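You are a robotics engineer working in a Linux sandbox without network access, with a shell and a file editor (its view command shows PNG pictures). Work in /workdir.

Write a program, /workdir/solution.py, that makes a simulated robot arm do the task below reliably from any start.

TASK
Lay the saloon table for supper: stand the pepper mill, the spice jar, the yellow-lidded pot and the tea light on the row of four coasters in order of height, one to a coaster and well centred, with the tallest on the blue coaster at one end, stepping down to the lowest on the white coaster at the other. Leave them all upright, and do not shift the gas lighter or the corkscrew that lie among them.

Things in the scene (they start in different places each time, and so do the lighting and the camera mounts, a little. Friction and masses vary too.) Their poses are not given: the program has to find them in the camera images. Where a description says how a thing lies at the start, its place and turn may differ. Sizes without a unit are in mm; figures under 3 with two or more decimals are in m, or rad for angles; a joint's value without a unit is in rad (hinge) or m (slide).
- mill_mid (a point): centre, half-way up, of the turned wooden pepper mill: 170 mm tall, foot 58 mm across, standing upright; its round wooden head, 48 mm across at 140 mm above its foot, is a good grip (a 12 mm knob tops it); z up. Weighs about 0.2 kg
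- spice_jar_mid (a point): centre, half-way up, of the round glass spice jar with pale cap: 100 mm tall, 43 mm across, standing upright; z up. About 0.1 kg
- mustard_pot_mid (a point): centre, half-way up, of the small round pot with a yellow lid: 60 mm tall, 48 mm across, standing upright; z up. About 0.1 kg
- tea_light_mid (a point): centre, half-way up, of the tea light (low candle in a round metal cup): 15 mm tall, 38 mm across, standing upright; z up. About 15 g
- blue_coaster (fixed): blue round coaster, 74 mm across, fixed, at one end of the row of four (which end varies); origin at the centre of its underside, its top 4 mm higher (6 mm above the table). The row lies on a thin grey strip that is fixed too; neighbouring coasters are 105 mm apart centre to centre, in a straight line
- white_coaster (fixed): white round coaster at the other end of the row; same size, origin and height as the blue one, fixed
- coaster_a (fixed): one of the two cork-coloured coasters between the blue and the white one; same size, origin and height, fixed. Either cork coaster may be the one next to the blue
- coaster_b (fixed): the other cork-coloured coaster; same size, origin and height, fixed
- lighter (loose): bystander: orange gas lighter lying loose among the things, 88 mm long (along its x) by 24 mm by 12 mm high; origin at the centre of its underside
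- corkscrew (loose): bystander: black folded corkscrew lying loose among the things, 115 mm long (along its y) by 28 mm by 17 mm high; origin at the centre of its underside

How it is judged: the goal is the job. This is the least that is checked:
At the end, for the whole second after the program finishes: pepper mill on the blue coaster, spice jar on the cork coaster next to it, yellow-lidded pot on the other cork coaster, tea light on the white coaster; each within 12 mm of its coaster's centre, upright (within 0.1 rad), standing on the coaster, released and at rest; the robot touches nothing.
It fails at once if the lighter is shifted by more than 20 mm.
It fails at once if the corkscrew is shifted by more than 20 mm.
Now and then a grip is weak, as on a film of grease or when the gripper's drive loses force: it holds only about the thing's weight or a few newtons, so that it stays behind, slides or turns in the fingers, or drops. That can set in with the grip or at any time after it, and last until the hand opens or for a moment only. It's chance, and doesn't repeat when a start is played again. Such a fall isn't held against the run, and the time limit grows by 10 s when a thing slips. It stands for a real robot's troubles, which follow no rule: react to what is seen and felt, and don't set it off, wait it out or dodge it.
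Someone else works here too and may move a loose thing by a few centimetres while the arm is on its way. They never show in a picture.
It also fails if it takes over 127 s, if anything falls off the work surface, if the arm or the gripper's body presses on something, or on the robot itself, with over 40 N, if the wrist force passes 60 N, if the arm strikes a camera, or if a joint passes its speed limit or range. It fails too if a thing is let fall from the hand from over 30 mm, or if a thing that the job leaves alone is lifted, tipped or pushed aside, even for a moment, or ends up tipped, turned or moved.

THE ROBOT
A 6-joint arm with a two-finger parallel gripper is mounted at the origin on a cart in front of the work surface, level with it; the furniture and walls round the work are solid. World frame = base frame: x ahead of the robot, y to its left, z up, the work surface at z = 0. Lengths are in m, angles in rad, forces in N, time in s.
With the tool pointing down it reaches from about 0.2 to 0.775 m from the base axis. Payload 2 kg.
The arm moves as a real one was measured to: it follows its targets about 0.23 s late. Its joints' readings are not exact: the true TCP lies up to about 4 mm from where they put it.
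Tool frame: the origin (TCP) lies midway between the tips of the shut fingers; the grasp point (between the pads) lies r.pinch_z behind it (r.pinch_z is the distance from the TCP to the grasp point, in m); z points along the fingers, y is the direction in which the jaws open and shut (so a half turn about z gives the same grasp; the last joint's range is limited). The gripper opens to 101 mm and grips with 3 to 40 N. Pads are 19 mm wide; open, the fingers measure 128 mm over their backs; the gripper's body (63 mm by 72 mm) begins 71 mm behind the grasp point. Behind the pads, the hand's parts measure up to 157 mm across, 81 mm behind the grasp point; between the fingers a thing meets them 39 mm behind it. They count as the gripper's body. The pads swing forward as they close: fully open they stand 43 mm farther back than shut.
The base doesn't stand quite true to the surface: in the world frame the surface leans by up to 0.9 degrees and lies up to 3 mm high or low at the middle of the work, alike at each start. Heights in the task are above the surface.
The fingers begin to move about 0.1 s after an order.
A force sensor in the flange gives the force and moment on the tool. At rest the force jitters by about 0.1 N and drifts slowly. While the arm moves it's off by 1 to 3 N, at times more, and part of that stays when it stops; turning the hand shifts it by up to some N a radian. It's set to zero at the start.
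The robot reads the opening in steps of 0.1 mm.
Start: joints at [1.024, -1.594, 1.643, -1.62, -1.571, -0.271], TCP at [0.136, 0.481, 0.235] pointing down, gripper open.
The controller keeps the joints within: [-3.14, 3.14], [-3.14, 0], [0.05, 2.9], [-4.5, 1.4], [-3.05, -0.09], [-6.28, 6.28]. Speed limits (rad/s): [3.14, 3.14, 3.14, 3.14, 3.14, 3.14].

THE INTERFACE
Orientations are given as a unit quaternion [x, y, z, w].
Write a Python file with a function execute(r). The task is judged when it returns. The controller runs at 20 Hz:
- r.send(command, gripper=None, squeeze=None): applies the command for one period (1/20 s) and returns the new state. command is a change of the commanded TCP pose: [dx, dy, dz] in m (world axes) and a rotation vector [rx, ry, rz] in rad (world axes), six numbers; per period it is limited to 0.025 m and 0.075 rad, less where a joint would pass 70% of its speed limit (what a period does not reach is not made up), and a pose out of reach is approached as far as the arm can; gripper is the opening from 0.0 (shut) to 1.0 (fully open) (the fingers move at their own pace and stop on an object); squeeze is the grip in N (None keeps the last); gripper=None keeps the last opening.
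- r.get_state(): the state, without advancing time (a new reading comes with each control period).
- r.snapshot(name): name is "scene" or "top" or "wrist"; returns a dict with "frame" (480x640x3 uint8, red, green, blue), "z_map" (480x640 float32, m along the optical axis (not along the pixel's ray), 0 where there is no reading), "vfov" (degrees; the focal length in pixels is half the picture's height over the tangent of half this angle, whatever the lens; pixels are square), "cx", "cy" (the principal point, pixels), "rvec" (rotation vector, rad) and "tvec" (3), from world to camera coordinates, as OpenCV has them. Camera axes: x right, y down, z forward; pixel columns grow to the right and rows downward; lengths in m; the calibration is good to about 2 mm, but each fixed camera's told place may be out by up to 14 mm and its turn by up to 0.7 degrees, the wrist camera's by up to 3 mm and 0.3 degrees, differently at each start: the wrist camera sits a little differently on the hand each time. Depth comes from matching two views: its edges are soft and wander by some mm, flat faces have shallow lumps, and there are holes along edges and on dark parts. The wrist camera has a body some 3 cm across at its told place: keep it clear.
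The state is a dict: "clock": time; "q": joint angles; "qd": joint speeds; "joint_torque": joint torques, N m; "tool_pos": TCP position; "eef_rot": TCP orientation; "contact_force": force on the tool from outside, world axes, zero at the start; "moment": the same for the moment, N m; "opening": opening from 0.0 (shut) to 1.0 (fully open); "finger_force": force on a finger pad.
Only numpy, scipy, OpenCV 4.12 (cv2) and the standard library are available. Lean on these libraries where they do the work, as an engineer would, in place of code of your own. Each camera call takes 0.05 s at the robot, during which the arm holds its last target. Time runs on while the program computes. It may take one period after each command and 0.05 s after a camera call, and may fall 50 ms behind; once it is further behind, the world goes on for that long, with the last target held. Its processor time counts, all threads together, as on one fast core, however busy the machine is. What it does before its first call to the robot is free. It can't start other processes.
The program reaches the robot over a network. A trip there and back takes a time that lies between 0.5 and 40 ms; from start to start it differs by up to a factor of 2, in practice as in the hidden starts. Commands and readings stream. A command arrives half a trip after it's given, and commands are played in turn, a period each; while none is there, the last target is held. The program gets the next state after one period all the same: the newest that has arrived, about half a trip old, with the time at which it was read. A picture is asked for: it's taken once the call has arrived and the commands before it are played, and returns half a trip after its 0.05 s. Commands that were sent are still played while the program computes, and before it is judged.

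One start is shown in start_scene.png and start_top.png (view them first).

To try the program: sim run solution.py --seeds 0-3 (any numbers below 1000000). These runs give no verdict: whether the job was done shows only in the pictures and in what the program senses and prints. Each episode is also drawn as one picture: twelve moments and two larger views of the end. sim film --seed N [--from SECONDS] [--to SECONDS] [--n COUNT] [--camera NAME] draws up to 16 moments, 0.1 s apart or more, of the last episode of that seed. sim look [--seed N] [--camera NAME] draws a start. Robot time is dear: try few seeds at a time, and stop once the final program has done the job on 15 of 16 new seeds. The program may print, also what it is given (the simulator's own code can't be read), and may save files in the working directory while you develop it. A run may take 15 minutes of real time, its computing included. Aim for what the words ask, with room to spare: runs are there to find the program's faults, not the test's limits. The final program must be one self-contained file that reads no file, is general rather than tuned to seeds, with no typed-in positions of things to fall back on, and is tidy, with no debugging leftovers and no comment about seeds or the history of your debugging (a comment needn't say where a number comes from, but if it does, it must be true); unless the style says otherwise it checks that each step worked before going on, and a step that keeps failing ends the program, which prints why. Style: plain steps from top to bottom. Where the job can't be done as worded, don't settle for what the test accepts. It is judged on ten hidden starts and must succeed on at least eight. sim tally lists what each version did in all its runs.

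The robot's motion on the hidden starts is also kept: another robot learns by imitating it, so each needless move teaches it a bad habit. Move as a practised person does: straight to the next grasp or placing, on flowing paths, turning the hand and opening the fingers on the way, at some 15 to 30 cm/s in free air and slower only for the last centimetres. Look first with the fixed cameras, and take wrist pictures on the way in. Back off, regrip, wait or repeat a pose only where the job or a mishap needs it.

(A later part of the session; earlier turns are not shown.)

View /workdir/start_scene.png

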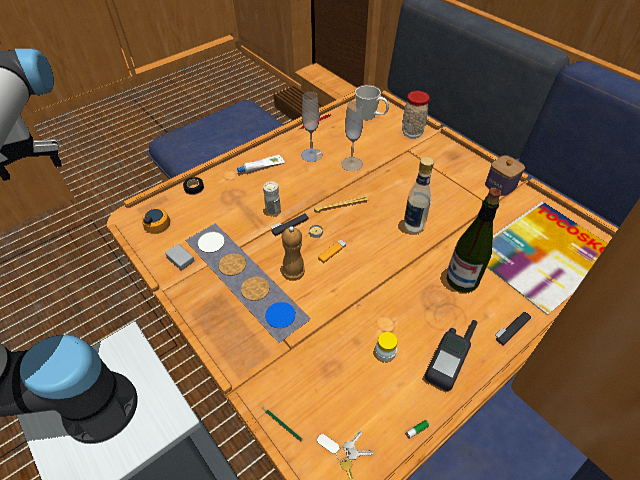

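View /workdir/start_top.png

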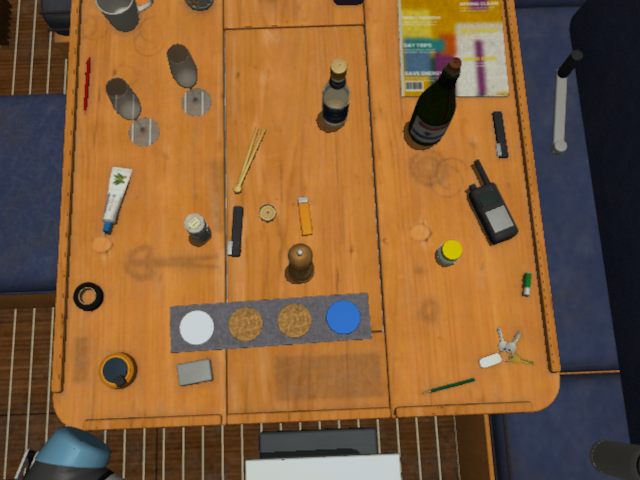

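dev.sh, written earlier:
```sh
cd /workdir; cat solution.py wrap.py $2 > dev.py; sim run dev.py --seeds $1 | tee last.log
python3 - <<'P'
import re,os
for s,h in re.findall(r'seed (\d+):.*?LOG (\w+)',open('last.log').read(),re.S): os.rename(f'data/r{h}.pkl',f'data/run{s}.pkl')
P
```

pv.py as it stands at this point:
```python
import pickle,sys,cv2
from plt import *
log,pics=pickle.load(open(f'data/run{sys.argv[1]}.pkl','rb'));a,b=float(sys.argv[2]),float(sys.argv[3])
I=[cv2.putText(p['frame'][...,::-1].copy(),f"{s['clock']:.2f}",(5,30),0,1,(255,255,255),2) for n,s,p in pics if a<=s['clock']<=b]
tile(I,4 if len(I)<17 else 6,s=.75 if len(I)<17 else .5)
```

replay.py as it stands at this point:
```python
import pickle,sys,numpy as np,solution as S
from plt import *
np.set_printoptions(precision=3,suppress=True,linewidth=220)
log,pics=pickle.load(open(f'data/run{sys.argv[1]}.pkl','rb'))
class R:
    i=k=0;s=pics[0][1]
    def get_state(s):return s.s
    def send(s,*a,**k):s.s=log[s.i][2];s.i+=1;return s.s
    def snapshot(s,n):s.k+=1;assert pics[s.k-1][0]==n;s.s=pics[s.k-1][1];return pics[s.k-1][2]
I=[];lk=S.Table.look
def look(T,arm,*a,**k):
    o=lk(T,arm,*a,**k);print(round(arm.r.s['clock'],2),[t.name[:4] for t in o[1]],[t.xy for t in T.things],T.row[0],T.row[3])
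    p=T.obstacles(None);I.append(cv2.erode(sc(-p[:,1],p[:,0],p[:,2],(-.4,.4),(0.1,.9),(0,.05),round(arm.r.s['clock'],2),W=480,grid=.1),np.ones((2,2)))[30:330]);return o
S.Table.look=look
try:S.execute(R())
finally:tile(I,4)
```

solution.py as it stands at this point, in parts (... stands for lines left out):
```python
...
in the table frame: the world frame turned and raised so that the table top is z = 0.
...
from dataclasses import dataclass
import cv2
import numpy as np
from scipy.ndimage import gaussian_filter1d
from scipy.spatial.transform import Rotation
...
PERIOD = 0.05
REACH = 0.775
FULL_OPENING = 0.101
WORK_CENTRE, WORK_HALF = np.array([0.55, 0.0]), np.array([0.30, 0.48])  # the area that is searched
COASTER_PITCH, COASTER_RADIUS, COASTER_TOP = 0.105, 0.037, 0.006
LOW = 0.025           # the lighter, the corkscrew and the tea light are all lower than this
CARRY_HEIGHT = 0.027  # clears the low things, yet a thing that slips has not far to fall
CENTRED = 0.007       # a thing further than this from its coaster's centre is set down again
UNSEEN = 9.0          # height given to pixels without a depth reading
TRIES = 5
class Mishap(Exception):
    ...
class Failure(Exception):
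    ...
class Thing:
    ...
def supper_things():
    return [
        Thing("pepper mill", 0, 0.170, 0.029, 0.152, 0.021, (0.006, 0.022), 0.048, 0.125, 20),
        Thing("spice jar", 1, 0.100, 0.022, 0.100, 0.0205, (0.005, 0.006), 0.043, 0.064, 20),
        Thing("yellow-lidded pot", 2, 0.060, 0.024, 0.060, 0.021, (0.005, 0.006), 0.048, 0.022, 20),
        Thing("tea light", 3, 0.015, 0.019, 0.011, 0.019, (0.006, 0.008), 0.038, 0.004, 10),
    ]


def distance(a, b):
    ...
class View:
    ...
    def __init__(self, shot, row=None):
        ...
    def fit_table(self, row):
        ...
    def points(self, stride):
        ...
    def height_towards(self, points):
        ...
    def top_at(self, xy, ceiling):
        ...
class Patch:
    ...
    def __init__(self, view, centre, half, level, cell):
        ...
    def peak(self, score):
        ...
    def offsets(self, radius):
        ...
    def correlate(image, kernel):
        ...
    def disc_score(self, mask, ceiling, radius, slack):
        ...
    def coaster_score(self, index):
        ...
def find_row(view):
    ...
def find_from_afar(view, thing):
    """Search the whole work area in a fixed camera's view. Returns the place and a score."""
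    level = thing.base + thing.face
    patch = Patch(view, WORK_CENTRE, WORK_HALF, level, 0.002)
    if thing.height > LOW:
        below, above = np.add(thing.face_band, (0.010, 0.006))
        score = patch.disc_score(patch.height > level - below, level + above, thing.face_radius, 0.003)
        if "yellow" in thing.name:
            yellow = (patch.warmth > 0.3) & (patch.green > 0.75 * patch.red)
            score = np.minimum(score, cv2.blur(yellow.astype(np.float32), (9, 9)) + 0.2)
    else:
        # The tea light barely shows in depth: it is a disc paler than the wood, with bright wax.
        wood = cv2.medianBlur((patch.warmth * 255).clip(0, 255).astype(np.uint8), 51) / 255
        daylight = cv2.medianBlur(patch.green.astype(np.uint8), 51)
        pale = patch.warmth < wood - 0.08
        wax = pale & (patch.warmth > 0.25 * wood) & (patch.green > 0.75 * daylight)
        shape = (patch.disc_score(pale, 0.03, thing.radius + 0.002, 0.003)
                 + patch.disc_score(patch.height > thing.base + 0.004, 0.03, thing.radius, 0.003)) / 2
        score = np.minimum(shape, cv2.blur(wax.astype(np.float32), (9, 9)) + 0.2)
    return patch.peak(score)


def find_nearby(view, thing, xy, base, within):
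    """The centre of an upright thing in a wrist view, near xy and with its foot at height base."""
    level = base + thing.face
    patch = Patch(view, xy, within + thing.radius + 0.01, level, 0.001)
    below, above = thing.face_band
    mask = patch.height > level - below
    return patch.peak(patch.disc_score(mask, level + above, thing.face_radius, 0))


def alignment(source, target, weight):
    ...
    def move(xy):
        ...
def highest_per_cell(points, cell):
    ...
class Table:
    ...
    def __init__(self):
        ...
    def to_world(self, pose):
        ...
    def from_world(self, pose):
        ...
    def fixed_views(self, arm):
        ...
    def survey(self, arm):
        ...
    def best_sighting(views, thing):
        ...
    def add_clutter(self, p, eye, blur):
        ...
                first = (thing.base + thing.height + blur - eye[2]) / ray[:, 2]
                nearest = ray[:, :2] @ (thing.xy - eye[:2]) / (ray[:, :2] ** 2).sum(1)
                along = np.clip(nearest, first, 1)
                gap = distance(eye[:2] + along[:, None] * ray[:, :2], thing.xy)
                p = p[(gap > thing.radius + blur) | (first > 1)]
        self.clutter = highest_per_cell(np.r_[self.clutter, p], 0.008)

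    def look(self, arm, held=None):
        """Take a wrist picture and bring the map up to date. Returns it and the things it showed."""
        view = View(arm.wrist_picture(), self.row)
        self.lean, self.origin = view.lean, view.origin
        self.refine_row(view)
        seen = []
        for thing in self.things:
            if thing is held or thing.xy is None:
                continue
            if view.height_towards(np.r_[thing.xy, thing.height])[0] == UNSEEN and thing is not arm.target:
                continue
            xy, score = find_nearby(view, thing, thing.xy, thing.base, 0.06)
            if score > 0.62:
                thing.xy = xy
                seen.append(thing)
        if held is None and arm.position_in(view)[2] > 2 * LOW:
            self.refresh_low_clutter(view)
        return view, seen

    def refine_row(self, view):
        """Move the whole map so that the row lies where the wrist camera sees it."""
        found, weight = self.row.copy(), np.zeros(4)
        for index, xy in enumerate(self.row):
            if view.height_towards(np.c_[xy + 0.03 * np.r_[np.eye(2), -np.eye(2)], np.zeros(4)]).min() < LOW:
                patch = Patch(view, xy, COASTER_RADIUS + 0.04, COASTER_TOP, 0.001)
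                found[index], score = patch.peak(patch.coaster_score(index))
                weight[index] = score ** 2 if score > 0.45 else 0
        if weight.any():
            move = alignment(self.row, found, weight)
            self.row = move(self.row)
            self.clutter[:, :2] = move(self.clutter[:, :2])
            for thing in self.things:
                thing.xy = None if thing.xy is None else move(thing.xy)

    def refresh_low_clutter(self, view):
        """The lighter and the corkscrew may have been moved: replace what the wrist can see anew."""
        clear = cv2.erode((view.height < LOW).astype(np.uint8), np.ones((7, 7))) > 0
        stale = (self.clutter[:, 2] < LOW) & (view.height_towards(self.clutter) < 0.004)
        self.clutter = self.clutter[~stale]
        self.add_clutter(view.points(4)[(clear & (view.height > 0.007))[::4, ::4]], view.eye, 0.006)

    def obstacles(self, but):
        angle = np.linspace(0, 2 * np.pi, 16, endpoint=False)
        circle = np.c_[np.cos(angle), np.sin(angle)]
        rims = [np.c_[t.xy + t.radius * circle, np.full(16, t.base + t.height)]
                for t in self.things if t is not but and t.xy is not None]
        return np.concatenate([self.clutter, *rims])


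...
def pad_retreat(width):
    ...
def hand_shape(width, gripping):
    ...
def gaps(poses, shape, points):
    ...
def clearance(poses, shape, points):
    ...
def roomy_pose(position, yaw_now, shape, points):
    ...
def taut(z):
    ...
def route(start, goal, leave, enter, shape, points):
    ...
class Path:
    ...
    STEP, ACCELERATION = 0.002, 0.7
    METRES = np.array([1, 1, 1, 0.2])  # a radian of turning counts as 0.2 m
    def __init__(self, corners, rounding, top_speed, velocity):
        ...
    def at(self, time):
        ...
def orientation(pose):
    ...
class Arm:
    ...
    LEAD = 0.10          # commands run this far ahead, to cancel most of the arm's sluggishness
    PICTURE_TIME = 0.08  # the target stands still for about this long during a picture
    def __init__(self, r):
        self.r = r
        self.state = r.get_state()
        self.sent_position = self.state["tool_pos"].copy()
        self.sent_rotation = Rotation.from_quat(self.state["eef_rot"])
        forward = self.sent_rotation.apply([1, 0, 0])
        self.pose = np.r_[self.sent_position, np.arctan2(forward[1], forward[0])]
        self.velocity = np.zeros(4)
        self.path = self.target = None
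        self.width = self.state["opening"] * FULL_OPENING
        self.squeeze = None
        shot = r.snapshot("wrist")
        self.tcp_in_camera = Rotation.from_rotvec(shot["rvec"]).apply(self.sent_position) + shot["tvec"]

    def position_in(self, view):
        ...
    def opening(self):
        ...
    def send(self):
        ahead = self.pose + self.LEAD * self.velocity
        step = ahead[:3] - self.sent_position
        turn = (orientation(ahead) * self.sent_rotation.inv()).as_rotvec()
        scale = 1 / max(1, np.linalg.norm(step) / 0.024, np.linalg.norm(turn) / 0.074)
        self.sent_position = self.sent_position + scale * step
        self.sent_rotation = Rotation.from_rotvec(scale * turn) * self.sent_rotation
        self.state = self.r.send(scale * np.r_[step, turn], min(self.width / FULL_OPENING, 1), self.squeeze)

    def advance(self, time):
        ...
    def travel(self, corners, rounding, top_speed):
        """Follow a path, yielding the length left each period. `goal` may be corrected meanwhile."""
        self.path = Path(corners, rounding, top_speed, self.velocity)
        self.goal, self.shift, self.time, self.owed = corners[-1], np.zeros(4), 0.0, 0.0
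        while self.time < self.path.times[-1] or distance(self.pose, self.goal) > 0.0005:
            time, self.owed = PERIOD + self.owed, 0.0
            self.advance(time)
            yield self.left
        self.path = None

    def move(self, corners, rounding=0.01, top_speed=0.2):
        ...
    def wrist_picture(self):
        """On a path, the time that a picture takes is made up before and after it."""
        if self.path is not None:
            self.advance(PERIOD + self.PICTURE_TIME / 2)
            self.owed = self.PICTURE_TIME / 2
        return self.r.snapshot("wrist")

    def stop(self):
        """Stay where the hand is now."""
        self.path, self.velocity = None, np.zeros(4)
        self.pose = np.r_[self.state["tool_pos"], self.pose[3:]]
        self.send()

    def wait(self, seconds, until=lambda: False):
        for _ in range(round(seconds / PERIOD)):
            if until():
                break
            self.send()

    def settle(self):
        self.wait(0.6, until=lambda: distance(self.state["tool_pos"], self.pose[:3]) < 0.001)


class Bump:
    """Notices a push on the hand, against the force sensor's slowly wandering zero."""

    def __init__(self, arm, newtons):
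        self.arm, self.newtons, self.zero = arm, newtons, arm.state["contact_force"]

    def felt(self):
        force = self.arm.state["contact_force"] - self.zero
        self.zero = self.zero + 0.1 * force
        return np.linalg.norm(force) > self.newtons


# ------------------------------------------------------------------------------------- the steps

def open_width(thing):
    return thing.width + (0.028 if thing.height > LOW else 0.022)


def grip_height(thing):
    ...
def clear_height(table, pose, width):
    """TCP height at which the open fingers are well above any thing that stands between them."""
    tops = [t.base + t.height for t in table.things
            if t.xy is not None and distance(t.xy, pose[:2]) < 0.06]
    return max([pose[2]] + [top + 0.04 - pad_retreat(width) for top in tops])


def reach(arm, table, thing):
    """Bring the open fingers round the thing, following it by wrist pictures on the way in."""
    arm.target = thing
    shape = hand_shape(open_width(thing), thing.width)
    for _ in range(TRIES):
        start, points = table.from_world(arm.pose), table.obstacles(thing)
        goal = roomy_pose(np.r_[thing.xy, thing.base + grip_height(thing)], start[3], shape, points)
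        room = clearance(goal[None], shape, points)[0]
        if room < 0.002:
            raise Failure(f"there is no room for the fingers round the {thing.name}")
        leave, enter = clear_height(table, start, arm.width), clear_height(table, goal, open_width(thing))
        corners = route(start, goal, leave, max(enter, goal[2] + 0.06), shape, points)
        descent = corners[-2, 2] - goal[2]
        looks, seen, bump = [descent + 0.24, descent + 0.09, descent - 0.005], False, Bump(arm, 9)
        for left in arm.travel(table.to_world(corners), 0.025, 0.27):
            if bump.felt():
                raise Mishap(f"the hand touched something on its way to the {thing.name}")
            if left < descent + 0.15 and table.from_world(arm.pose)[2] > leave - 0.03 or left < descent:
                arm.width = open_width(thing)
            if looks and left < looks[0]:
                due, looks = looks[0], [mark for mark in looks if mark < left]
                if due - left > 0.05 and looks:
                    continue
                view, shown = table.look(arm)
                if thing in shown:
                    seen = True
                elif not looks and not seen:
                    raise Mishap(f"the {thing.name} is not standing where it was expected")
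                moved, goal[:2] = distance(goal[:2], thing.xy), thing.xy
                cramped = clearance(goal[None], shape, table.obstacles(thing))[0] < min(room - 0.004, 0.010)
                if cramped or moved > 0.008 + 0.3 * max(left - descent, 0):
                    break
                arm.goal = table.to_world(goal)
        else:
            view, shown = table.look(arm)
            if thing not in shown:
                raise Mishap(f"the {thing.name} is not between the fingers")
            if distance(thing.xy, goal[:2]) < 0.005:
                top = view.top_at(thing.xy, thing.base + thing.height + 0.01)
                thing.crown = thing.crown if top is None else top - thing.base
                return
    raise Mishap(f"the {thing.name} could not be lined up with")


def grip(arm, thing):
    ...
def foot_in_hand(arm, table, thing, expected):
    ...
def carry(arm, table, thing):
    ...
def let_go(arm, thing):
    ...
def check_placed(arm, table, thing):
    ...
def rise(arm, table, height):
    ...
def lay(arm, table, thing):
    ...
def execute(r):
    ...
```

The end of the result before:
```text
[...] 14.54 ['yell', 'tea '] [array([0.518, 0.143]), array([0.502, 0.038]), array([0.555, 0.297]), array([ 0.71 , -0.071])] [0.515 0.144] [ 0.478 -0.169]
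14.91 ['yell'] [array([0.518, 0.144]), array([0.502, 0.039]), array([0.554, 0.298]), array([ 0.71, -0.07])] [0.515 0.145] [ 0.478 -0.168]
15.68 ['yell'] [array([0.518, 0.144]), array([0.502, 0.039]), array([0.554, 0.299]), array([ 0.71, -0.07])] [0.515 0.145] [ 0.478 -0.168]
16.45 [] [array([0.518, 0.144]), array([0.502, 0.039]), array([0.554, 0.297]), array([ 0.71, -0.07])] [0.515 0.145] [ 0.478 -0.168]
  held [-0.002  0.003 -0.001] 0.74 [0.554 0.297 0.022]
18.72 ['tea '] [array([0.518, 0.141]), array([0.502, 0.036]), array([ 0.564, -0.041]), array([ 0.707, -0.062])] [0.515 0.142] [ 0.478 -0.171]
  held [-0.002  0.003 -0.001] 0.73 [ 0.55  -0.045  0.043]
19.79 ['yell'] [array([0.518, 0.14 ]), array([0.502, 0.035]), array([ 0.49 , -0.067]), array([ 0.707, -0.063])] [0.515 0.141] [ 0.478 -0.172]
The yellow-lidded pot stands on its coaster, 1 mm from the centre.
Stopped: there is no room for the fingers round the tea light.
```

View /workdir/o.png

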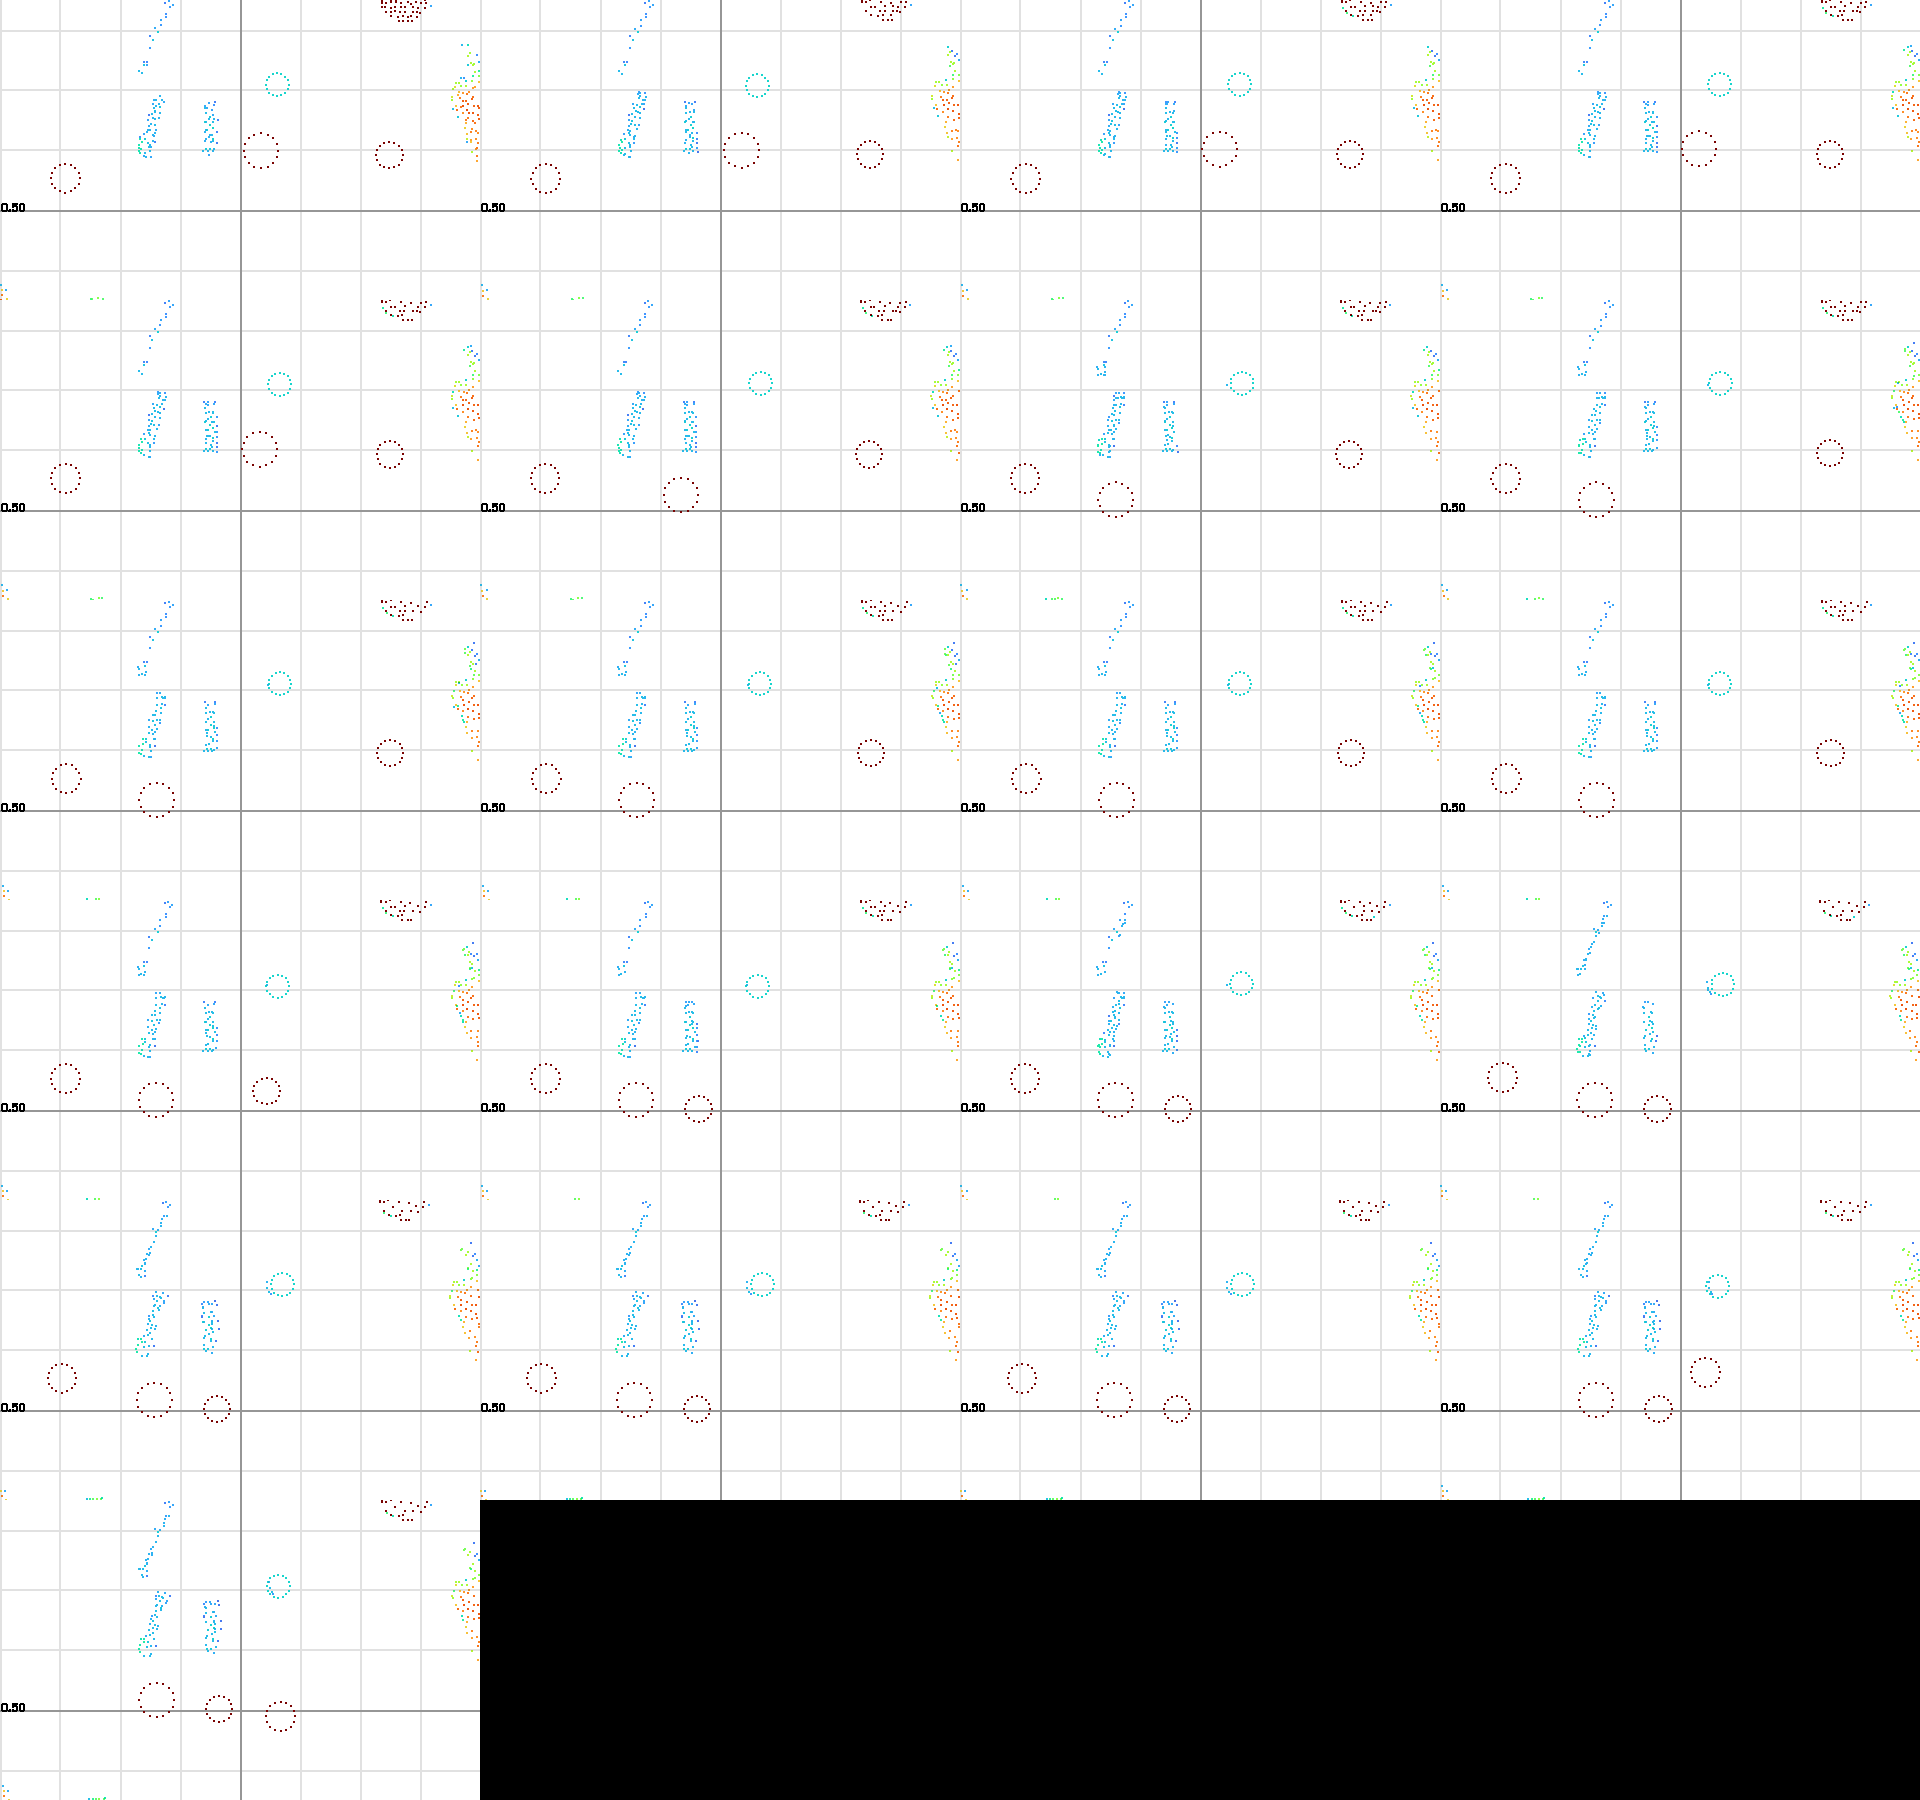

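```bash
cd /workdir; python3 - <<'E'
t=open('solution.py').read()
def rep(a,b):
    global t
    assert t.count(a)==1,a
    t=t.replace(a,b)
rep("""    level = thing.base + thing.face
    patch = Patch(view, WORK_CENTRE, WORK_HALF, level, 0.002)
    if thing.height > LOW:
        below, above = np.add(thing.face_band, (0.010, 0.006))
""","""    level = thing.base + thing.face
    below, above = np.add(thing.face_band, (0.010, 0.006))
    patch = Patch(view, WORK_CENTRE, WORK_HALF, level - below / 2 * (thing.height > LOW), 0.002)
    if thing.height > LOW:
""")
rep("""    patch = Patch(view, xy, within + thing.radius + 0.01, level, 0.001)
    below, above = thing.face_band
""","""    below, above = thing.face_band
    patch = Patch(view, xy, within + thing.radius + 0.01, level - below / 2, 0.001)
""")
rep("0.015, 0.019, 0.011, 0.019, (0.006, 0.008)","0.015, 0.019, 0.013, 0.019, (0.008, 0.006)")
rep("view.eye, 0.006)","view.eye, 0.012)")
rep("""        return np.concatenate([self.clutter, *rims])
""","""        apart = distance(self.clutter[:, :2], but.xy) > but.radius + 0.008 if but.xy is not None else ...
        return np.concatenate([self.clutter[apart], *rims])
""")
a=t.index("    def look(self");b=t.index("    def refine_row")
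t=t[:a]+'''    def look(self, arm, wanted=None, held=None, within=0.06):
        """Take a wrist picture and bring the map up to date.

        Returns the view, and whether it shows the wanted thing upright near its last known place.
        """
        view = View(arm.wrist_picture(), self.row)
        self.lean, self.origin = view.lean, view.origin
        self.refine_row(view)
        for thing in self.things:
            if thing not in (wanted, held) and thing.xy is not None:
                if view.height_towards(np.r_[thing.xy, thing.height])[0] < thing.height + 0.02:
                    self.locate(view, thing, thing.base, 0.05)
        found = wanted is not None and any(self.locate(view, wanted, base, within)
                                           for base in (wanted.base, COASTER_TOP - wanted.base))
        if held is None and arm.position_in(view)[2] > 2 * LOW:
            self.refresh_low_clutter(view)
        return view, found

    def locate(self, view, thing, base, within):
        xy, score = find_nearby(view, thing, thing.xy, base, within)
        if score > 0.62:
            thing.xy, thing.base = xy, self.ground(xy)
        return score > 0.62

    def ground(self, xy):
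        return COASTER_TOP if distance(self.row, xy).min() < COASTER_RADIUS + 0.005 else 0.0

    def off_centre(self, thing):
        return distance(thing.xy, self.row[thing.coaster])

'''+t[b:]
rep("        self.path = self.target = None\n","        self.path = None\n")
a=t.index("    def stop(self)");b=t.index("    def wait(self")
t=t[:a]+'''    def stop(self):
        self.path, self.velocity = None, np.zeros(4)

    def give_way(self):
        """Stop, and go back to where the hand was last reported to be."""
        self.stop()
        self.pose = np.r_[self.state["tool_pos"], self.pose[3:]]

'''+t[b:]
a=t.index("class Bump");b=t.index("# ------------------------------------------------------------------------------------- the steps")
t=t[:a].rstrip()+'''

    def pushed(self, newtons):
        """Whether something presses the hand up or aside."""
        force = self.state["contact_force"] - self.force_zero
        return np.hypot(np.hypot(force[0], force[1]), max(force[2], 0)) > newtons


'''+t[b:]
rep("""min(self.width / FULL_OPENING, 1), self.squeeze)
""","""min(self.width / FULL_OPENING, 1), self.squeeze)
        self.force_zero += np.clip(self.state["contact_force"] - self.force_zero, -0.1, 0.1)
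""")
rep("""        self.squeeze = None
""","""        self.squeeze = None
        self.force_zero = np.zeros(3)  # follows the force sensor's slow wandering
""")
a=t.index("def reach(arm")
t=t[:a]+'''def plan_reach(arm, table, thing):
    """Corner poses of the way to the thing, and the room that the hand has there."""
    start, points = table.from_world(arm.pose), table.obstacles(thing)
    shape = hand_shape(open_width(thing), thing.width)
    goal = roomy_pose(np.r_[thing.xy, thing.base + grip_height(thing)], start[3], shape, points)
    room = clearance(goal[None], shape, points)[0]
    if room < 0.002:
        raise Failure(f"there is no room for the fingers round the {thing.name}")
    if distance(start[:2], goal[:2]) < 0.012 and abs(start[3] - goal[3]) < 0.2:
        return np.array([start, np.r_[goal[:2], start[2], goal[3]], goal]), room
    leave = clear_height(table, start, arm.width)
    enter = max(clear_height(table, goal, open_width(thing)), goal[2] + 0.06)
    return route(start, goal, leave, enter, shape, points), room


def approach(arm, table, thing):
    """Move in on the thing, steering by wrist pictures. Returns False if the way must be replanned."""
    corners, room = plan_reach(arm, table, thing)
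    goal, shape = corners[-1].copy(), hand_shape(open_width(thing), thing.width)
    descent = corners[-2, 2] - goal[2]
    length = distance(corners[1:, :3], corners[:-1, :3]).sum()
    looks = [left for left in descent + np.array([0.24, 0.09, -0.005]) if 0.03 < left < length - 0.02]
    for left in arm.travel(table.to_world(corners), 0.025, 0.27):
        if arm.pushed(9):
            arm.give_way()
            raise Mishap(f"the hand touched something on its way to the {thing.name}")
        if left < descent + 0.2 and (length - left > 0.07 or left < descent + 0.03):
            arm.width = open_width(thing)
        if looks and left < looks[0]:
            looks.pop(0)
            _, found = table.look(arm, thing)
            if not found and not looks:
                raise Mishap(f"the {thing.name} is not standing where it was expected")
            moved, goal[:2] = distance(goal[:2], thing.xy), thing.xy
            cramped = clearance(goal[None], shape, table.obstacles(thing))[0] < min(room - 0.004, 0.010)
            if cramped or moved > 0.010 + 0.3 * max(left - descent, 0):
                print('  replan', round(arm.state['clock'],2), thing.name, cramped, round(moved,3), round(left-descent,3))
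                return False
            arm.goal = table.to_world(goal)
    return True


def reach(arm, table, thing):
    """Bring the open fingers round the thing and see that it stands midway between them."""
    for _ in range(TRIES):
        if approach(arm, table, thing):
            view, found = table.look(arm, thing)
            if not found:
                raise Mishap(f"the {thing.name} is not between the fingers")
            top = view.top_at(thing.xy, thing.base + thing.height + 0.01)
            if top is not None and distance(thing.xy, arm.position_in(view)[:2]) < 0.005:
                thing.crown = top - thing.base
                return
            print('  off', round(arm.state['clock'],2), thing.xy-arm.position_in(view)[:2])
    raise Mishap(f"the hand could not be lined up with the {thing.name}")


def grip(arm, thing):
    arm.width, arm.squeeze = 0.0, thing.squeeze
    arm.wait(0.25)
    for _ in range(20):
        before = arm.opening
        arm.send()
        if before - arm.opening < 0.0005 and arm.opening < thing.width + 0.008:
            break
    if abs(arm.opening - thing.width) > 0.008:
        raise Mishap(f"the fingers closed to {arm.opening * 1000:.0f} mm on the {thing.name}")


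def foot_in_hand(arm, table, thing, foot):
    """Where a wrist picture puts the held thing's foot relative to the TCP; `foot` is a guess."""
    view, _ = table.look(arm, held=thing)
    tcp = arm.position_in(view)
    guess = tcp + foot
    top = view.top_at(guess[:2], guess[2] + thing.height + 0.012)
    if top is None:
        return foot
    xy, score = find_nearby(view, thing, guess[:2], top - thing.crown, 0.015)
    if abs(top - thing.crown - guess[2]) > .002 or score < .55: print('  held', round(arm.state['clock'],2), np.round(np.r_[xy, top - thing.crown] - guess, 4), round(score, 2), np.round(tcp, 3))
    return np.r_[xy if score > 0.5 else guess[:2], top - thing.crown] - tcp


def carry(arm, table, thing):
    """Lift the gripped thing a little, take it across and stand it on its coaster."""
    start, points, gripped = table.from_world(arm.pose), table.obstacles(thing), arm.opening
    hang = start[2] - thing.base
    foot = np.array([0, 0, -hang])
    hand = hand_shape(gripped + 0.02, gripped)
    goal = roomy_pose(np.r_[table.row[thing.coaster], COASTER_TOP + hang], start[3], hand, points)
    load = (0, 0, 0, 0, thing.radius, -hang)
    corners = route(start, goal, CARRY_HEIGHT + hang, CARRY_HEIGHT + hang, hand + [load], points)
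    descent, next_look = corners[-2, 2] - goal[2], None
    for left in arm.travel(table.to_world(corners), 0.011, 0.22):
        thing.xy = table.from_world(arm.state["tool_pos"])[:2]
        if abs(arm.opening - gripped) > 0.002:
            raise Mishap(f"the {thing.name} slipped in the fingers")
        if arm.time > 0.3 and arm.pushed(7):
            arm.give_way()
            if left < 0.008:
                break
            raise Mishap(f"the {thing.name} touched something on its way")
        lifting = next_look is None
        if arm.time >= (0.18 if lifting else next_look) and left > 0.008:
            foot = foot_in_hand(arm, table, thing, foot)
            next_look = arm.time + 0.4
            if -foot[2] - hang > (0.003 if lifting else 0.008) and left > descent + 0.01:
                raise Mishap(f"the {thing.name} is sliding in the fingers")
            goal[:3] = np.r_[table.row[thing.coaster], COASTER_TOP] - foot
            arm.goal = table.to_world(goal)
    arm.settle()
    thing.xy, thing.base = table.row[thing.coaster].copy(), COASTER_TOP


def let_go(arm, thing):
    arm.width = open_width(thing)
    arm.wait(0.9, until=lambda: arm.opening > thing.width + 0.012)


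def check_placed(arm, table, thing):
    _, found = table.look(arm, thing)
    if not found:
        raise Mishap(f"the {thing.name} is not standing on its coaster")
    if table.off_centre(thing) > CENTRED:
        raise Mishap(f"the {thing.name} stands {table.off_centre(thing) * 1000:.0f} mm off centre")


def rise(arm, table, height):
    start = table.from_world(arm.pose)
    arm.move(table.to_world(np.array([start, start + [0, 0, height, 0]])))
    arm.settle()


def set_down(arm, table, thing):
    """If the thing is still between the fingers, lower it onto the nearest clear spot."""
    arm.wait(0.15)
    if arm.opening < 0.6 * thing.width:
        return
    start = table.from_world(arm.pose)
    foot = foot_in_hand(arm, table, thing, np.array([0, 0, -grip_height(thing)]))
    spot, height = start[:2], start[2] + foot[2]
    if height > 0.018:
        spots = spot + np.mgrid[-0.08:0.081:0.01, -0.08:0.081:0.01].reshape(2, -1).T
        free = distance(spots[:, None], table.obstacles(thing)[:, :2]).min(1) > thing.radius + 0.02
        from_coaster = distance(spots[:, None], table.row).min(1)
        level = (from_coaster < 0.015) | (from_coaster > COASTER_RADIUS + thing.radius + 0.005)
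        spot = spots[np.argmin(distance(spots, spot) + ~free + 0.05 * ~level)]
    down = np.r_[spot, min(table.ground(spot) - foot[2], start[2]), start[3]]
    for _ in arm.travel(table.to_world(np.array([start, np.r_[spot, start[2:]], down])), 0.005, 0.12):
        if arm.time > 0.2 and arm.pushed(6):
            arm.give_way()
            break
    arm.settle()
    thing.xy = spot


def search(arm, table, thing):
    """Find a thing whose place is unknown: by the fixed cameras, then from over each end of the row."""
    for end in (None, 0, 3):
        if end is not None:
            start = table.from_world(arm.pose)
            goal = np.r_[table.row[end] + [0.08, 0], 0.25, start[3]]
            leave = clear_height(table, start, arm.width)
            corners = route(start, goal, leave, goal[2], hand_shape(arm.width, 0), table.obstacles(thing))
            arm.move(table.to_world(corners), 0.025)
            thing.xy = goal[:2]
            if table.look(arm, thing, within=0.3)[1]:
                return
        thing.xy = table.best_sighting(table.fixed_views(arm), thing)
        if thing.xy is not None:
            return
    raise Failure(f"the {thing.name} is nowhere to be seen standing")


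def recover(arm, table, thing):
    """After a mishap, get the hand empty and open, and see where the thing is now."""
    arm.stop()
    if arm.width == 0:
        set_down(arm, table, thing)
        let_go(arm, thing)
        arm.wait(0.3)
    if table.look(arm, thing)[1] and not arm.pushed(4):
        return
    rise(arm, table, max(thing.height + 0.08 - arm.pose[2], 0.03))
    if not table.look(arm, thing, within=0.15)[1]:
        thing.xy = None


def lay(arm, table, thing):
    """Stand one thing on its coaster."""
    for _ in range(TRIES):
        try:
            if thing.xy is None:
                search(arm, table, thing)
            reach(arm, table, thing)
            grip(arm, thing)
            carry(arm, table, thing)
            let_go(arm, thing)
            check_placed(arm, table, thing)
        except Mishap as mishap:
            print(f"At {arm.state['clock']:.1f} s {mishap}.")
            recover(arm, table, thing)
        if thing.xy is not None and table.off_centre(thing) <= CENTRED:
            print(f"The {thing.name} stands {table.off_centre(thing) * 1000:.0f} mm from its coaster's centre.")
            return
    raise Failure(f"the {thing.name} could not be placed in {TRIES} tries")


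def displaced_things(arm, table):
    """The things that the cameras show to have left their coasters since they were placed."""
    views = table.fixed_views(arm)
    for thing in table.things:
        xy = table.best_sighting(views, thing)
        print('  final', None if xy is None else np.round(xy - thing.xy, 3), round(table.off_centre(thing), 4))
        if xy is not None and 0.015 < distance(xy, thing.xy) < 0.1:
            thing.xy = xy
    return [thing for thing in table.things if table.off_centre(thing) > 0.011]


def execute(r):
    arm, table = Arm(r), Table()
    try:
        table.survey(arm)
        to_lay = table.things
        for _ in range(3):
            for thing in to_lay:
                lay(arm, table, thing)
            rise(arm, table, clear_height(table, table.from_world(arm.pose), 0.0) + 0.02 - arm.pose[2])
            to_lay = displaced_things(arm, table)
            if not to_lay:
                print("The table is laid.")
                return
        raise Failure("things keep leaving their coasters")
    except (Failure, Mishap) as reason:
        print(f"Stopped: {reason}.")
'''
open('solution.py','w').write(t)
E
bash dev.sh 0-3
```

```text
seed 0: stopped at 23.10 s: the program stopped with an error, or used up its computing time (23.1 s, 0.36 s of it while the program computed)
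  peaks (forces smoothed over 0.04 s; joint_speed as a share of its limit): {'wrist_N': 6.42, 'joint_speed': 0.22}
  printed:
    Traceback (most recent call last):
      File "/workdir/dev.py", line 844, in execute
        pickle.dump((log, pics), open(f'/workdir/data/r{k}.pkl', 'wb')); print('LOG', k)
        ~~~~~~~~~~~^^^^^^^^^^^^^^^^^^^^^^^^^^^^^^^^^^^^^^^^^^^^^^^^^^^^
    OSError: [Errno 27] File too large
    The pepper mill stands 1 mm from its coaster's centre.
    The spice jar stands 1 mm from its coaster's centre.
    The yellow-lidded pot stands 0 mm from its coaster's centre.
    The tea light stands 1 mm from its coaster's centre.
      final [-0.    -0.003] 0.001
      final [-0.     0.001] 0.0014
      final [0.002 0.001] 0.001
      final None 0.001
    The table is laid.
seed 1: stopped at 28.51 s: the program stopped with an error, or used up its computing time (28.51 s, 0.34 s of it while the program computed)
  peaks (forces smoothed over 0.04 s; joint_speed as a share of its limit): {'wrist_N': 6.26, 'joint_speed': 0.27}
  printed:
    Traceback (most recent call last):
      File "/workdir/dev.py", line 844, in execute
        pickle.dump((log, pics), open(f'/workdir/data/r{k}.pkl', 'wb')); print('LOG', k)
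        ~~~~~~~~~~~^^^^^^^^^^^^^^^^^^^^^^^^^^^^^^^^^^^^^^^^^^^^^^^^^^^^
    OSError: [Errno 27] File too large
    The pepper mill stands 4 mm from its coaster's centre.
    The spice jar stands 1 mm from its coaster's centre.
      held 16.33 [-0.003   0.001  -0.0076] 0.68 [0.554 0.297 0.022]
    At 16.3 s the yellow-lidded pot is sliding in the fingers.
      held 16.55 [-0.003  0.002 -0.022] 0.7 [0.558 0.294 0.037]
    The yellow-lidded pot stands 0 mm from its coaster's centre.
    The tea light stands 3 mm from its coaster's centre.
      final [ 0.003 -0.006] 0.0036
      final [-0.    -0.004] 0.002
      final [-0.002 -0.001] 0.0
      final None 0.003
    The table is laid.
seed 2: stopped at 25.64 s: the program stopped with an error, or used up its computing time (25.64 s, 0.34 s of it while the program computed)
  peaks (forces smoothed over 0.04 s; joint_speed as a share of its limit): {'wrist_N': 5.55, 'joint_speed': 0.23}; upsets: ['mill was moved 19 mm at 2.5 s']
  printed:
    Traceback (most recent call last):
      File "/workdir/dev.py", line 844, in execute
        pickle.dump((log, pics), open(f'/workdir/data/r{k}.pkl', 'wb')); print('LOG', k)
        ~~~~~~~~~~~^^^^^^^^^^^^^^^^^^^^^^^^^^^^^^^^^^^^^^^^^^^^^^^^^^^^
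    OSError: [Errno 27] File too large
      replan 2.62 pepper mill False 0.019 -0.009
    The pepper mill stands 2 mm from its coaster's centre.
    The spice jar stands 1 mm from its coaster's centre.
    The yellow-lidded pot stands 1 mm from its coaster's centre.
    The tea light stands 1 mm from its coaster's centre.
      final [-0.002 -0.003] 0.0022
      final [-0.001 -0.   ] 0.001
      final [0.002 0.002] 0.001
      final None 0.001
    The table is laid.
seed 3: stopped at 26.42 s: the program stopped with an error, or used up its computing time (26.42 s, 0.36 s of it while the program computed)
  peaks (forces smoothed over 0.04 s; joint_speed as a share of its limit): {'wrist_N': 5.91, 'joint_speed': 0.22}; upsets: ['mill was moved 25 mm at 2.7 s']
  printed:
    Traceback (most recent call last):
      File "/workdir/dev.py", line 844, in execute
        pickle.dump((log, pics), open(f'/workdir/data/r{k}.pkl', 'wb')); print('LOG', k)
        ~~~~~~~~~~~^^^^^^^^^^^^^^^^^^^^^^^^^^^^^^^^^^^^^^^^^^^^^^^^^^^^
    OSError: [Errno 27] File too large
      held 6.07 [ 0.      0.     -0.0031] 0.68 [0.512 0.111 0.146]
    The pepper mill stands 2 mm from its coaster's centre.
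    The spice jar stands 1 mm from its coaster's centre.
    The yellow-lidded pot stands 1 mm from its coaster's centre.
    The tea light stands 3 mm from its coaster's centre.
      final [ 0.001 -0.   ] 0.0036
      final [0.003 0.003] 0.004
      final [-0.     0.001] 0.0014
      final None 0.003
    The table is laid.
seed 0 drawn, picture: /workdir/pics/film_21_0.png
seed 1 drawn, picture: /workdir/pics/film_21_1.png
seed 2 drawn, picture: /workdir/pics/film_21_2.png
seed 3 drawn, picture: /workdir/pics/film_21_3.png
4 run
```

View /workdir/pics/film_21_1.png

```bash
cd /workdir; rm data/r??????.pkl; python3 - <<'E'
t=open('wrap.py').read()
t=t.replace("        pickle.dump((log, pics),","""        pics = [(n, s, dict(p, frame=cv2.imencode('.jpg', p['frame'], [1, 97])[1], z_map=cv2.imencode('.png', (p['z_map'] * 10000).clip(0, 65535).astype('u2'))[1])) for n, s, p in pics]
        pickle.dump((log, pics),""")
open('wrap.py','w').write(t)
open('ld.py','w').write('''import pickle,cv2
def load(s):
    log,pics=pickle.load(open(f'data/run{s}.pkl','rb'))
    return log,[(n,s,dict(p,frame=cv2.imdecode(p['frame'],1),z_map=cv2.imdecode(p['z_map'],-1).astype('f4')/10000)) for n,s,p in pics]
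''')
for f in('lg.py','pv.py','replay.py'):
    t=open(f).read().replace("pickle.load(open(f'data/run{sys.argv[1]}.pkl','rb'))","__import__('ld').load(sys.argv[1])").replace("[t.name[:4] for t in o[1]]","o[1]").replace("T.obstacles(None)","T.clutter");open(f,'w').write(t)
E
bash dev.sh 4-11 | grep -v "drawn\|LOG\|printed"; sim tally
```

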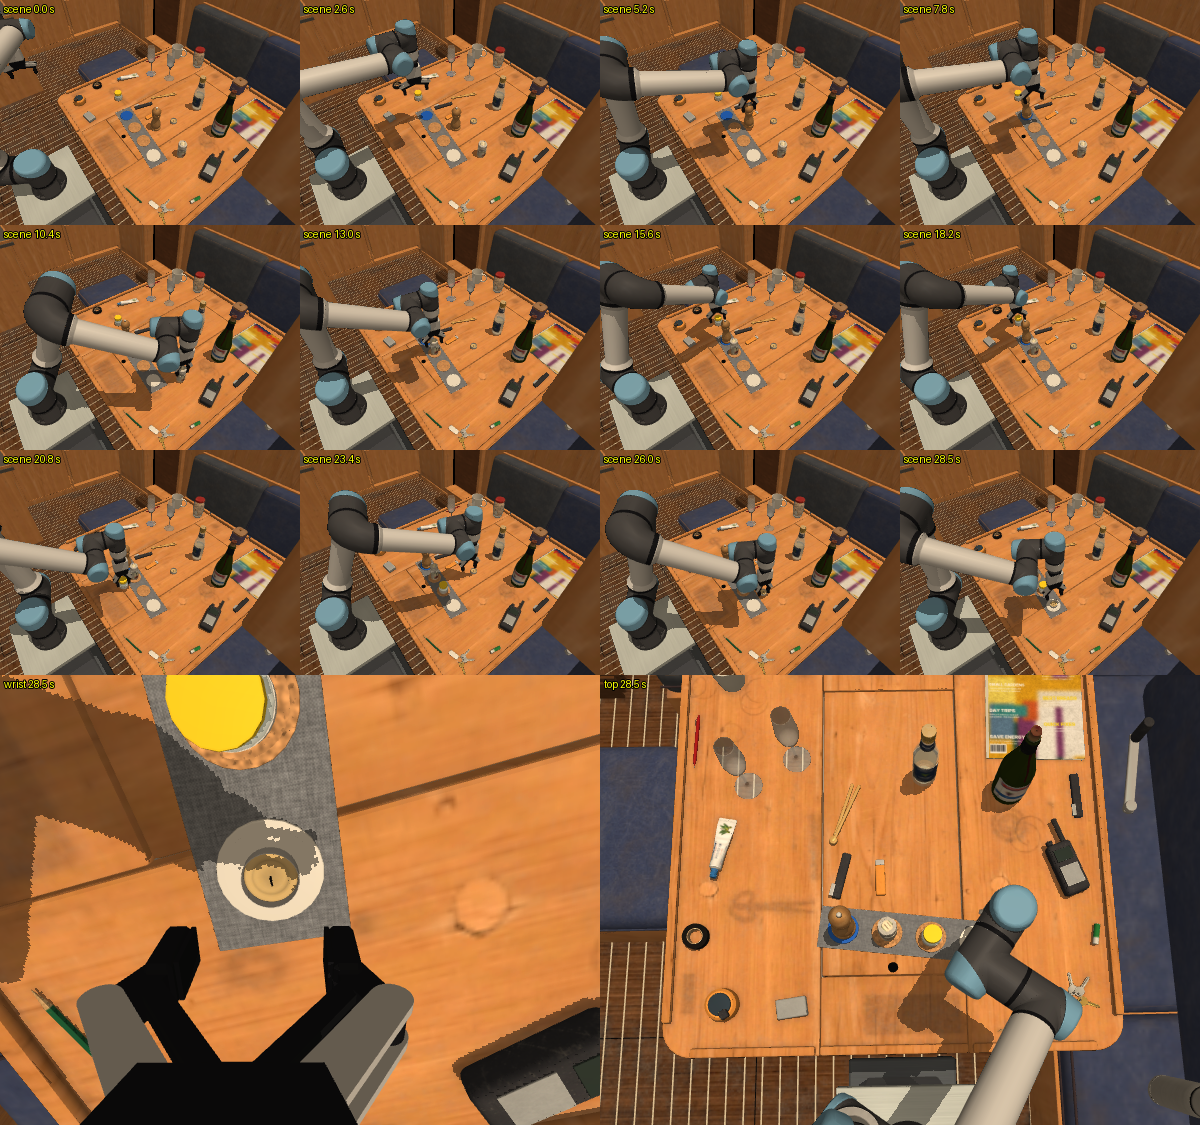

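```text
seed 4: ran (32.56 s, 0.82 s of it while the program computed)
  peaks (forces smoothed over 0.04 s; joint_speed as a share of its limit): {'wrist_N': 15.54, 'joint_speed': 0.24}
      held 5.57 [ 0.      0.001  -0.0047] 0.68 [ 0.626 -0.3    0.125]
    At 5.6 s the pepper mill is sliding in the fingers.
      held 5.78 [-0.001   0.001  -0.0046] 0.68 [ 0.624 -0.296  0.14 ]
    The pepper mill stands 2 mm from its coaster's centre.
    The spice jar stands 0 mm from its coaster's centre.
      held 19.78 [-0.001   0.     -0.0075] 0.67 [ 0.644 -0.115  0.022]
    At 19.8 s the yellow-lidded pot is sliding in the fingers.
      held 20.0 [-0.001  -0.     -0.0222] 0.69 [ 0.64  -0.115  0.037]
    The yellow-lidded pot stands 1 mm from its coaster's centre.
    The tea light stands 3 mm from its coaster's centre.
      final [ 0.001 -0.001] 0.0032
      final [-0.001  0.002] 0.0022
      final [-0.001 -0.001] 0.001
      final None 0.003
    The table is laid.
seed 5: ran (26.63 s, 0.78 s of it while the program computed)
  peaks (forces smoothed over 0.04 s; joint_speed as a share of its limit): {'wrist_N': 7.82, 'joint_speed': 0.23}
    The pepper mill stands 4 mm from its coaster's centre.
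    The spice jar stands 1 mm from its coaster's centre.
    The yellow-lidded pot stands 0 mm from its coaster's centre.
    The tea light stands 1 mm from its coaster's centre.
      final [0.001 0.001] 0.0051
      final [ 0.002 -0.   ] 0.001
      final [ 0.003 -0.002] 0.0014
      final None 0.001
    The table is laid.
seed 6: ran (29.17 s, 0.82 s of it while the program computed)
  peaks (forces smoothed over 0.04 s; joint_speed as a share of its limit): {'wrist_N': 5.22, 'joint_speed': 0.27}
    The pepper mill stands 2 mm from its coaster's centre.
    The spice jar stands 2 mm from its coaster's centre.
      held 15.84 [ 0.      0.     -0.0076] 0.66 [ 0.675 -0.255  0.023]
    At 15.8 s the yellow-lidded pot is sliding in the fingers.
      held 16.06 [ 0.     -0.004  -0.0226] 0.71 [ 0.674 -0.25   0.038]
    The yellow-lidded pot stands 1 mm from its coaster's centre.
    The tea light stands 4 mm from its coaster's centre.
      final [-0.005 -0.005] 0.0032
      final [-0.002 -0.001] 0.003
      final [-0.003 -0.001] 0.0032
      final None 0.004
    The table is laid.
seed 7: ran (26.9 s, 0.79 s of it while the program computed)
  peaks (forces smoothed over 0.04 s; joint_speed as a share of its limit): {'wrist_N': 5.69, 'joint_speed': 0.23}
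    The pepper mill stands 4 mm from its coaster's centre.
    The spice jar stands 1 mm from its coaster's centre.
    The yellow-lidded pot stands 0 mm from its coaster's centre.
    The tea light stands 1 mm from its coaster's centre.
      final [ 0.006 -0.002] 0.0045
      final [0.003 0.001] 0.002
      final [0.004 0.001] 0.002
      final None 0.001
    The table is laid.
seed 8: ran (27.62 s, 0.77 s of it while the program computed)
  peaks (forces smoothed over 0.04 s; joint_speed as a share of its limit): {'wrist_N': 8.8, 'joint_speed': 0.24}; upsets: ['mill was moved 16 mm at 3.1 s']
      off 3.8 [0.00908921 0.01260565]
    The pepper mill stands 1 mm from its coaster's centre.
    The spice jar stands 1 mm from its coaster's centre.
    The yellow-lidded pot stands 1 mm from its coaster's centre.
      held 23.63 [ 0.      0.001  -0.0037] 0.63 [ 0.493 -0.101  0.027]
    The tea light stands 2 mm from its coaster's centre.
      final [-0.001 -0.001] 0.0014
      final [0.002 0.001] 0.0022
      final [-0.001 -0.001] 0.001
      final None 0.002
    The table is laid.
seed 9: ran (27.16 s, 0.82 s of it while the program computed)
  peaks (forces smoothed over 0.04 s; joint_speed as a share of its limit): {'wrist_N': 5.62, 'joint_speed': 0.23}; upsets: ['mill was moved 22 mm at 3.2 s']
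      replan 3.24 pepper mill False 0.022 -0.008
    The pepper mill stands 1 mm from its coaster's centre.
    The spice jar stands 0 mm from its coaster's centre.
    The yellow-lidded pot stands 1 mm from its coaster's centre.
    The tea light stands 1 mm from its coaster's centre.
      final [-0.001 -0.005] 0.0014
      final [ 0.001 -0.004] 0.0
      final [ 0.001 -0.002] 0.0
      final None 0.0014
    The table is laid.
seed 10: ran (28.59 s, 0.8 s of it while the program computed)
  peaks (forces smoothed over 0.04 s; joint_speed as a share of its limit): {'wrist_N': 5.68, 'joint_speed': 0.27}
    The pepper mill stands 4 mm from its coaster's centre.
      held 11.61 [-0.002   0.002  -0.0075] 0.62 [0.623 0.214 0.066]
    At 11.6 s the spice jar is sliding in the fingers.
      held 11.82 [-0.003   0.002  -0.0109] 0.63 [0.619 0.21  0.08 ]
    The spice jar stands 1 mm from its coaster's centre.
    The yellow-lidded pot stands 1 mm from its coaster's centre.
    The tea light stands 4 mm from its coaster's centre.
      final None 0.0041
      final None 0.001
      final None 0.002
      final None 0.0041
    The table is laid.
seed 11: ran (27.12 s, 0.72 s of it while the program computed)
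  peaks (forces smoothed over 0.04 s; joint_speed as a share of its limit): {'wrist_N': 10.1, 'joint_speed': 0.25}
    The pepper mill stands 1 mm from its coaster's centre.
    The spice jar stands 2 mm from its coaster's centre.
    The yellow-lidded pot stands 1 mm from its coaster's centre.
    The tea light stands 3 mm from its coaster's centre.
      final [ 0.001 -0.004] 0.001
      final [-0.003 -0.004] 0.001
      final [-0.001 -0.003] 0.0032
      final None 0.0028
    The table is laid.
8 run
version 1, grab.py: 2 runs, on seeds 0-1; peak wrist force 0 N, highest fall 0 mm, largest shift of a thing to be left alone 0 mm
version 2, grab.py: 12 runs, on seeds 2-13; peak wrist force 0 N, highest fall 0 mm, largest shift of a thing to be left alone 0 mm
version 3, exp1.py: 1 runs, on seeds 0; peak wrist force 1 N, highest fall 0 mm, largest shift of a thing to be left alone 0 mm
version 4, dev.py: 2 runs, on seeds 0-1; peak wrist force 6 N, highest fall 0 mm, largest shift of a thing to be left alone 0 mm
version 5, dev.py: 4 runs, on seeds 0-3; peak wrist force 6 N, highest fall 0 mm, largest shift of a thing to be left alone 0 mm
version 6, dev.py: 8 runs, on seeds 4-11; peak wrist force 16 N, highest fall 0 mm, largest shift of a thing to be left alone 0 mm
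The program as it stands hasn't run.
```

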